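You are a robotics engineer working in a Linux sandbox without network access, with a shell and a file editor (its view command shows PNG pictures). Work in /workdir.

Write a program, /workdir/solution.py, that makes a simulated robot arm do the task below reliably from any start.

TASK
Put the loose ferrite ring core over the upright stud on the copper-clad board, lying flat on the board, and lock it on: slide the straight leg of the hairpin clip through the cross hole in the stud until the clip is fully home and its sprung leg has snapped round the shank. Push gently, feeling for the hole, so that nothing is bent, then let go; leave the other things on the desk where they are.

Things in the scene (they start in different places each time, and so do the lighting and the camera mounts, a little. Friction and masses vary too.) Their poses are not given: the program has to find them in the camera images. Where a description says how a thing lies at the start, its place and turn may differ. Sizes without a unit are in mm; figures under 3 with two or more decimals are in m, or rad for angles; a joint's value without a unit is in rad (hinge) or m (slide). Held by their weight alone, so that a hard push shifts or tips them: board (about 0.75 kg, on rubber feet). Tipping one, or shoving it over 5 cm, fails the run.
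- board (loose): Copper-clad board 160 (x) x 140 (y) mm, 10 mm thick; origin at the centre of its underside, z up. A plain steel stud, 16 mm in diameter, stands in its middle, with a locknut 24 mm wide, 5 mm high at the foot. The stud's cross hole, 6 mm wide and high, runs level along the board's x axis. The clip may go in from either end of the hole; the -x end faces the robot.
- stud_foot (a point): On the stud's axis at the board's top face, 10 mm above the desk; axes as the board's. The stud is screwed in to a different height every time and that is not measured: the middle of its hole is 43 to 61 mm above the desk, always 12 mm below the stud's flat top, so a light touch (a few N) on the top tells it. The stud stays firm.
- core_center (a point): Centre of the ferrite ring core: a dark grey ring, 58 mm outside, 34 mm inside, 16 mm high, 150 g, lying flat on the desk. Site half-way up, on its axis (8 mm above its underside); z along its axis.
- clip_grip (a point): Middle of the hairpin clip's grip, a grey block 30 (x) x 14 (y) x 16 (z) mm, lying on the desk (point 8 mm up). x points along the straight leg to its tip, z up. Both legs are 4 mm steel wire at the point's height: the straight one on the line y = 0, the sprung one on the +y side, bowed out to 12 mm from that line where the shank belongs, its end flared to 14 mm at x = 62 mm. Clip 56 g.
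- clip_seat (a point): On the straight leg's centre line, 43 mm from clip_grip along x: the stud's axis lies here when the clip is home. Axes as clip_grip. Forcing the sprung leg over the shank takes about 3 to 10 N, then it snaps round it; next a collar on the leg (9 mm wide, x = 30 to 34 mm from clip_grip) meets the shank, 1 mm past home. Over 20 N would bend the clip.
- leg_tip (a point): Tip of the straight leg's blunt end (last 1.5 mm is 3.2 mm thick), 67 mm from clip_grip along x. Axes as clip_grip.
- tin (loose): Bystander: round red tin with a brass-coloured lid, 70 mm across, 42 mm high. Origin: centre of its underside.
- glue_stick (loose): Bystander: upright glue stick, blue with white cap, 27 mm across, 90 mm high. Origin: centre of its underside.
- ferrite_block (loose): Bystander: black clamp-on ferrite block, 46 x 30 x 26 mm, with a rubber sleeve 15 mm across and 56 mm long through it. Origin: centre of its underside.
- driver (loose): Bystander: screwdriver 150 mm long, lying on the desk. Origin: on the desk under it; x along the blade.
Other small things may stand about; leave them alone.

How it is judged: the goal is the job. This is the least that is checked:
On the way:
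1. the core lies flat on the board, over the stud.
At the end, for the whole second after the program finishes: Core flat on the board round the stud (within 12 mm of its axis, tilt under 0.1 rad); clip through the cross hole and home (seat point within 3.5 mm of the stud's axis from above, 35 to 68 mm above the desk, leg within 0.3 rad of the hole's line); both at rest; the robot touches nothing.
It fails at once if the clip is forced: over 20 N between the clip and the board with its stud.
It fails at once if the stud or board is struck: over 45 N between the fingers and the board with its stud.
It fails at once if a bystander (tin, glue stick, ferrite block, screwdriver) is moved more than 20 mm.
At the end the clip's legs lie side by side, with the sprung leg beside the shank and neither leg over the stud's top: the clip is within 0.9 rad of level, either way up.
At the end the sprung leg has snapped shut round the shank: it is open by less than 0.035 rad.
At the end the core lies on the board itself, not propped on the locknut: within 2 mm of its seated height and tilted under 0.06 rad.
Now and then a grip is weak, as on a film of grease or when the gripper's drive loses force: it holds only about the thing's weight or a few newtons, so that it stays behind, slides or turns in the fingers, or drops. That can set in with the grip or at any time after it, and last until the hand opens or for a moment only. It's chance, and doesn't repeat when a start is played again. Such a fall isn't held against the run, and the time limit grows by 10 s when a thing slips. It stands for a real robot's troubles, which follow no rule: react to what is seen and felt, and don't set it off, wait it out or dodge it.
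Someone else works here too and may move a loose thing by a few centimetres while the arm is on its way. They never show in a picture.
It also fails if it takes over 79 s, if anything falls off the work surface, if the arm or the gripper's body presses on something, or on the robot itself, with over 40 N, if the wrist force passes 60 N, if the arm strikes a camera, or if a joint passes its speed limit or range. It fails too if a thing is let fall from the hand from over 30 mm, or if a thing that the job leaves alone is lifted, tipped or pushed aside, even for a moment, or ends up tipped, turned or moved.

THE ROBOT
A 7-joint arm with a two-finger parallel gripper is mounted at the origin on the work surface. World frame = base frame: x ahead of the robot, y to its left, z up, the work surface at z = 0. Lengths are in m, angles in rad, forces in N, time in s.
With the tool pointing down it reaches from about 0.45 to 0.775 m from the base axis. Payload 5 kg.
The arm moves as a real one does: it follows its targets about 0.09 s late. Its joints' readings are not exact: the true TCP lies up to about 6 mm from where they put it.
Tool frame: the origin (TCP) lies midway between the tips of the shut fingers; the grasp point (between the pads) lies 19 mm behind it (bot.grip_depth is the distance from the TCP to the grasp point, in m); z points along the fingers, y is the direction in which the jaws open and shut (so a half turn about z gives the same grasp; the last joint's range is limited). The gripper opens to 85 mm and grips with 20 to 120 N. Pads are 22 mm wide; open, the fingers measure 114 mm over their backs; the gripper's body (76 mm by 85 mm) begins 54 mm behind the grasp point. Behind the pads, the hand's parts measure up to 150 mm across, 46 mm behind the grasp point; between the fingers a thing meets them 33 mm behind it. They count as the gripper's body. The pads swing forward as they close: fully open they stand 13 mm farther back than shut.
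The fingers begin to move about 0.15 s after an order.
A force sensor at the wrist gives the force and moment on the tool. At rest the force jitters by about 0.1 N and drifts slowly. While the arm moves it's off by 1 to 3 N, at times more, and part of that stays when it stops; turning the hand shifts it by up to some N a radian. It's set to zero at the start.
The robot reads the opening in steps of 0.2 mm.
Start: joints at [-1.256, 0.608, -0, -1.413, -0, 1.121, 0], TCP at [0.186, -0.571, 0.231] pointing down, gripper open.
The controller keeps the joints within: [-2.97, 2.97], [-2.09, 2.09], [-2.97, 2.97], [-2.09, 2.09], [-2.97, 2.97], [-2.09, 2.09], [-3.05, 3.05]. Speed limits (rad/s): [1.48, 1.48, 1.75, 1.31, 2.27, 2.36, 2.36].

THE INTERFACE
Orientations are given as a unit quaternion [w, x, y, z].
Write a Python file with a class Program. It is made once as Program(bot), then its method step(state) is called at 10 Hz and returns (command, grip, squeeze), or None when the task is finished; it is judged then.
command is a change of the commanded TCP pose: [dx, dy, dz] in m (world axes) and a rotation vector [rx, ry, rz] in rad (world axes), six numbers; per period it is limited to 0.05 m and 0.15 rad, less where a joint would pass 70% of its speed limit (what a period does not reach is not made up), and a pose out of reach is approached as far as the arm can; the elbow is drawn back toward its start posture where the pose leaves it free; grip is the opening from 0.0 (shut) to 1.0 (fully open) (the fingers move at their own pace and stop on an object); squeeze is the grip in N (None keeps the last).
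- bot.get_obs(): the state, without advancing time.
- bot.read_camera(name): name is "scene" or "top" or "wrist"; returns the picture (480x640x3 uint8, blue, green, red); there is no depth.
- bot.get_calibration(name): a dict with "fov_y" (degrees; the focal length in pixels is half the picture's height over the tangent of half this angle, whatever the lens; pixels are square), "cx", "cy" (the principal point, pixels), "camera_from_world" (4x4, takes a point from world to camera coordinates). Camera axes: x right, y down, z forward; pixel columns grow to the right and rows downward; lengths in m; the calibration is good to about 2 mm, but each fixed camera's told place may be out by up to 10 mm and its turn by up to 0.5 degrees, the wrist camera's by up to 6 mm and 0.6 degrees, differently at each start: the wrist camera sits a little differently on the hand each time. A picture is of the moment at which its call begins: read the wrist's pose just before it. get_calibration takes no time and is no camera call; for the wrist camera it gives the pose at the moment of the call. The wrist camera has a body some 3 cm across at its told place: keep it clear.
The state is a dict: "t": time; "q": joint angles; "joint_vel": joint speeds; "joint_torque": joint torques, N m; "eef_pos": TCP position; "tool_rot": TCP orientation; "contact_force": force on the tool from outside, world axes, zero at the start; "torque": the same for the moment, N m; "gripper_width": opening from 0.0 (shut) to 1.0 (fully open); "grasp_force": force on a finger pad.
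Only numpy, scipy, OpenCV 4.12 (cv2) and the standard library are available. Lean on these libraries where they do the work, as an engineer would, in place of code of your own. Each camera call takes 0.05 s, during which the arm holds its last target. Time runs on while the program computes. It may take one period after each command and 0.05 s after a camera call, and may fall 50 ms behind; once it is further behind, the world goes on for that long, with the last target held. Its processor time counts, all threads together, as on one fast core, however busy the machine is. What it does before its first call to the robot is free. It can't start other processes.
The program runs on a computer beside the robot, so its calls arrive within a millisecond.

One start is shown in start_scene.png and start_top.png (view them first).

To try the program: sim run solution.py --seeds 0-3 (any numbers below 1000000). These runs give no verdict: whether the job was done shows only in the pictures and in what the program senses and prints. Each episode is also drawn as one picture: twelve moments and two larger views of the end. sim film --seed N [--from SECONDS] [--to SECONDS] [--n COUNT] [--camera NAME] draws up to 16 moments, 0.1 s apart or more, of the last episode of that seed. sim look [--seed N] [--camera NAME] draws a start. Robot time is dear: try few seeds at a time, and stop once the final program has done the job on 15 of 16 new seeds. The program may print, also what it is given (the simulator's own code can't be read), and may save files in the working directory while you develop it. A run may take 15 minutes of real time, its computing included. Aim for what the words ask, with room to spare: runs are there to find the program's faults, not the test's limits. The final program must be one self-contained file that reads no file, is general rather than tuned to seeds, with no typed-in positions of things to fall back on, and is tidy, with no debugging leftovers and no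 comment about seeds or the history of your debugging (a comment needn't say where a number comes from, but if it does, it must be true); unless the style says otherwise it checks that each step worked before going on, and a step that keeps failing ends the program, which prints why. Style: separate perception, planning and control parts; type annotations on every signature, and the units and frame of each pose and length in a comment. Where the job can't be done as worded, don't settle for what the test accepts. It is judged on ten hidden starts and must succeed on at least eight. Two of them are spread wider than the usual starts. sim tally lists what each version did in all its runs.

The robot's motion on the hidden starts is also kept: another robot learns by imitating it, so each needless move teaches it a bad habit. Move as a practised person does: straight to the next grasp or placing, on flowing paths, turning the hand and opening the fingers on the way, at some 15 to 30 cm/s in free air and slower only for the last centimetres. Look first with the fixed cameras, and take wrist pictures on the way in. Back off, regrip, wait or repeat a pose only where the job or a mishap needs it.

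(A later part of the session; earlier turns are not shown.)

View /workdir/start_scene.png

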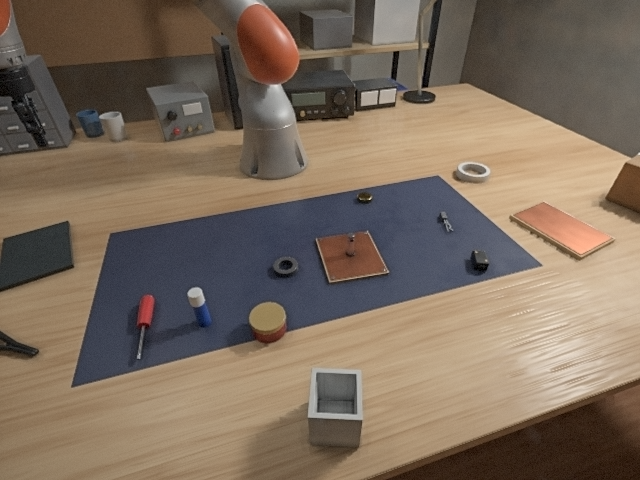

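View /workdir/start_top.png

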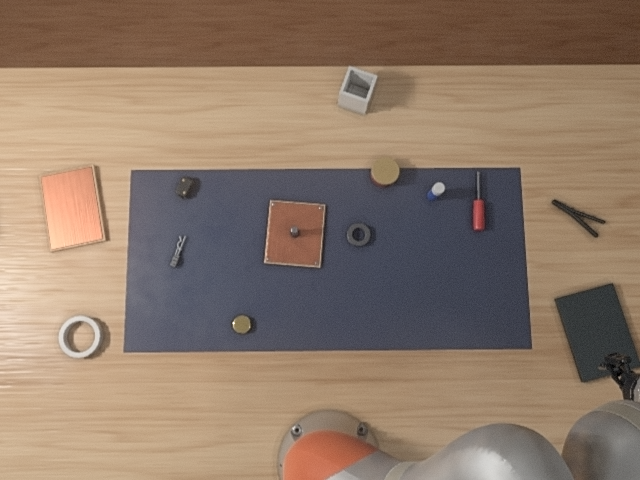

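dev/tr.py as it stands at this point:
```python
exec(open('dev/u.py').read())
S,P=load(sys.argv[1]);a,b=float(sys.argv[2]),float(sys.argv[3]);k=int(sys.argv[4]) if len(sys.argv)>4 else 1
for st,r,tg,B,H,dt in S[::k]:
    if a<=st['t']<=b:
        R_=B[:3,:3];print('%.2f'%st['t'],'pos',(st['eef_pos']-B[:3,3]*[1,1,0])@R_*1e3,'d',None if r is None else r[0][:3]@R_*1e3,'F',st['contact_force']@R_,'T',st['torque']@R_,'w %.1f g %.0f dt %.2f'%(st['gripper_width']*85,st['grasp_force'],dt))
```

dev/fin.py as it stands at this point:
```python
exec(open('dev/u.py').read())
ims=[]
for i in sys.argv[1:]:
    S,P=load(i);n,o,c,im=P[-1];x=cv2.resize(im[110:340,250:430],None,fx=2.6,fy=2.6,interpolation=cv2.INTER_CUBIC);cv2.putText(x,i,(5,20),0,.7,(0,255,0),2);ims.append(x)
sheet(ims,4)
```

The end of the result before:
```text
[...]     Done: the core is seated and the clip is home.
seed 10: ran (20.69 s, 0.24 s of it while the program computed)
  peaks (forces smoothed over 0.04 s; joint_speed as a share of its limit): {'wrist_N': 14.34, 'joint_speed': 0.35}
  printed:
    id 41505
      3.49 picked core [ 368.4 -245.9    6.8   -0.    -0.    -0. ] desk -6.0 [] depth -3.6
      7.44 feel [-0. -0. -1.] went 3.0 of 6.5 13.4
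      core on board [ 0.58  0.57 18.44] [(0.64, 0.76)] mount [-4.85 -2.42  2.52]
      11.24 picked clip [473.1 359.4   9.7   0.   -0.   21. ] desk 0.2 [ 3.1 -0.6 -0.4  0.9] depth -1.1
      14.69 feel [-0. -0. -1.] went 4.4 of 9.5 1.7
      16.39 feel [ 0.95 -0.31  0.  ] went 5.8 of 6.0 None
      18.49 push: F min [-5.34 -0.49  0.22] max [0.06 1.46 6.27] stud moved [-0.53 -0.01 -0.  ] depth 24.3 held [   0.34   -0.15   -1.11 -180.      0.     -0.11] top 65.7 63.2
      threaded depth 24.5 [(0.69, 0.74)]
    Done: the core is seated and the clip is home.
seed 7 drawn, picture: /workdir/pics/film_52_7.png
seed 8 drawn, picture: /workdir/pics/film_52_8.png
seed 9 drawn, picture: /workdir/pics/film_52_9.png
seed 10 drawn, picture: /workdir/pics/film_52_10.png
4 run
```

```bash
cd /workdir && python3 dev/tr.py 47557 13.3 16.3; python3 dev/tr.py 47557 7.0 8.0;  python3 dev/fin.py 38521 47557 18205 41505
```

View /workdir/pics/a.png

```text
13.38 pos [-64.31  29.02 130.24] d [ -2.42 -11.53 -10.18] F [0.67 2.41 0.26] T [ 0.09 -0.03  0.01] w 12.0 g 68 dt 0.00
13.48 pos [-67.38  13.42 122.98] d [ -0.53  -3.44 -13.23] F [ 0.21 -1.12  0.34] T [-0.05  0.01  0.  ] w 13.9 g 4 dt 0.05
13.63 pos [-69.43   3.14 111.44] d [-0.08 -0.33 -9.9 ] F [ 1.79 -0.1   1.22] T [-0.    0.01 -0.02] w 11.6 g 73 dt 0.00
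13.73 pos [-69.94   0.78 100.2 ] d [-0.   -0.   -6.27] F [ 0.32  0.   -1.02] T [-0.03  0.   -0.02] w 11.6 g 73 dt 0.00
13.83 pos [-70.12   0.36  91.26] d [ 0.   -0.   -5.82] F [ 1.8  -0.   -0.92] T [ 0.01  0.   -0.01] w 11.6 g 73 dt 0.00
13.93 pos [-70.11   0.34  84.77] d [ 0.   -0.   -1.95] F [ 1.38  0.71 -0.13] T [ 0.    0.01 -0.03] w 11.6 g 73 dt 0.00
14.03 pos [-70.18   0.34  80.12] d [ 0.  -0.  -0.7] F [ 0.74  0.44 -0.89] T [-0.01  0.02 -0.02] w 11.6 g 73 dt 0.00
14.13 pos [-70.15   0.33  78.24] d [ 0.  -0.  -0.7] F [ 0.85  0.33 -0.58] T [-0.    0.01  0.  ] w 11.6 g 73 dt 0.00
14.23 pos [-70.08   0.33  77.45] d [ 0.  -0.  -0.7] F [0.81 0.18 0.73] T [ 0.01 -0.03 -0.01] w 11.6 g 73 dt 0.00
14.33 pos [-70.02   0.32  76.79] d [-3.46  0.    3.14] F [0.69 0.35 3.03] T [ 0.   -0.1  -0.02] w 11.6 g 73 dt 0.00
14.43 pos [-71.16   0.33  77.32] d [-3.99  1.67 -0.19] F [ 2.31 -0.11 -0.25] T [-0.   -0.14 -0.02] w 11.6 g 73 dt 0.06
14.58 pos [-74.68   0.88  79.23] d [-2.25  0.   -1.89] F [ 1.68  0.45 -0.66] T [-0.02 -0.04 -0.02] w 11.6 g 73 dt 0.00
14.68 pos [-77.87   1.85  78.55] d [-1.06  0.   -3.12] F [ 0.65  0.32 -0.3 ] T [0.02 0.   0.  ] w 11.6 g 73 dt 0.00
14.78 pos [-79.87   1.99  76.42] d [-0.06 -0.   -3.66] F [ 1.42  0.59 -1.12] T [ 0.01  0.01 -0.02] w 11.6 g 73 dt 0.00
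14.88 pos [-80.72   2.    73.24] d [ 0.58  0.   -3.42] F [ 0.58 -0.   -1.37] T [ 0.01 -0.01 -0.01] w 11.6 g 73 dt 0.00
14.98 pos [-80.7   2.   69.7] d [ 0.9  -0.1  -2.45] F [ 0.98  0.33 -0.58] T [-0.01  0.01 -0.02] w 11.6 g 73 dt 0.05
15.13 pos [-80.05   1.97  66.33] d [ 1.09 -0.   -0.9 ] F [1.09 0.26 0.01] T [-0.01  0.03 -0.01] w 11.6 g 73 dt 0.00
15.23 pos [-79.17   1.91  64.51] d [ 0.8  0.  -0. ] F [ 0.99  0.2  -0.6 ] T [ 0.    0.01 -0.01] w 11.6 g 73 dt 0.00
15.33 pos [-78.22   1.9   63.77] d [ 0.8  0.  -0. ] F [ 0.61  0.45 -0.78] T [ 0.02 -0.01 -0.02] w 11.6 g 73 dt 0.00
15.43 pos [-77.35   1.9   63.69] d [ 0.8  0.  -0. ] F [ 1.1   0.55 -0.74] T [ 0.   -0.01 -0.01] w 11.6 g 73 dt 0.00
15.53 pos [-76.54   1.9   63.69] d [ 0.8  0.  -0. ] F [ 1.15  0.57 -0.77] T [-0.    0.01 -0.01] w 11.6 g 73 dt 0.00
15.63 pos [-75.74   1.9   63.69] d [ 0.8  0.  -0. ] F [ 1.22  0.35 -0.43] T [ 0.    0.01 -0.  ] w 11.6 g 73 dt 0.00
15.73 pos [-74.94   1.9   63.69] d [ 0.8  0.  -0. ] F [ 0.81  0.18 -0.89] T [-0.01 -0.01 -0.02] w 11.6 g 73 dt 0.00
15.83 pos [-74.14   1.9   63.69] d [ 0.8  0.  -0. ] F [ 1.14  0.01 -0.38] T [ 0.01  0.01 -0.02] w 11.6 g 73 dt 0.00
15.93 pos [-73.34   1.9   63.69] d [ 0.8  0.  -0. ] F [ 1.24  0.22 -0.64] T [-0.01  0.   -0.01] w 11.6 g 73 dt 0.00
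16.03 pos [-72.54   1.9   63.69] d [ 1.3   0.28 -0.7 ] F [ 1.23  0.07 -0.81] T [ 0.    0.01 -0.01] w 11.6 g 73 dt 0.00
16.13 pos [-71.57   1.98  63.47] d [ 1.7   0.17 -0.54] F [ 0.83 -0.21 -0.8 ] T [-0.01  0.02 -0.  ] w 11.6 g 73 dt 0.00
16.23 pos [-70.19   2.21  62.88] d [ 1.7   0.1  -0.44] F [ 0.71 -0.26 -0.16] T [-0.  0.  0.] w 11.6 g 73 dt 0.00
7.08 pos [-0.07  0.01 16.63] d [ 0.  -0.  -0.5] F [ 1.1   0.53 -1.81] T [-0.   -0.01 -0.02] w 56.7 g 24 dt 0.00
7.18 pos [-0.05  0.01 16.14] d [ 0.  -0.  -0.5] F [ 1.06  0.16 -1.57] T [-0.02 -0.01 -0.01] w 56.7 g 24 dt 0.00
7.28 pos [-0.05  0.   15.64] d [ 0.  -0.  -0.5] F [ 1.22  0.13 -1.92] T [ 0.   -0.03  0.  ] w 56.7 g 24 dt 0.00
7.38 pos [-0.05  0.   15.14] d [ 0.  -0.  -0.5] F [ 1.03 -0.29 -1.64] T [-0.02  0.02 -0.01] w 56.7 g 24 dt 0.00
7.48 pos [-0.05  0.   14.64] d [ 0.  -0.  -0.5] F [ 1.17  0.13 -1.37] T [ 0.   -0.02 -0.  ] w 56.7 g 24 dt 0.00
7.58 pos [-0.05  0.   14.14] d [ 0.  -0.  -0.5] F [ 1.23 -0.06 -1.13] T [-0.02 -0.   -0.  ] w 56.7 g 24 dt 0.00
7.68 pos [ 0.05  0.   13.83] d [0.05 0.   0.52] F [-1.38  0.29 12.81] T [0.12 0.49 0.01] w 56.7 g 25 dt 0.00
7.78 pos [ 0.16  0.   13.84] d [0. 0. 0.] F [-1.    0.45 11.7 ] T [0.11 0.44 0.  ] w 56.7 g 25 dt 0.00
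7.88 pos [ 0.16  0.   13.95] d [0. 0. 0.] F [0.42 0.18 5.06] T [ 0.1   0.15 -0.01] w 56.7 g 24 dt 0.00
7.98 pos [ 0.1   0.   13.87] d [-0.  0.  6.] F [1.13 0.34 0.42] T [0.02 0.   0.  ] w 62.6 g 0 dt 0.00
```

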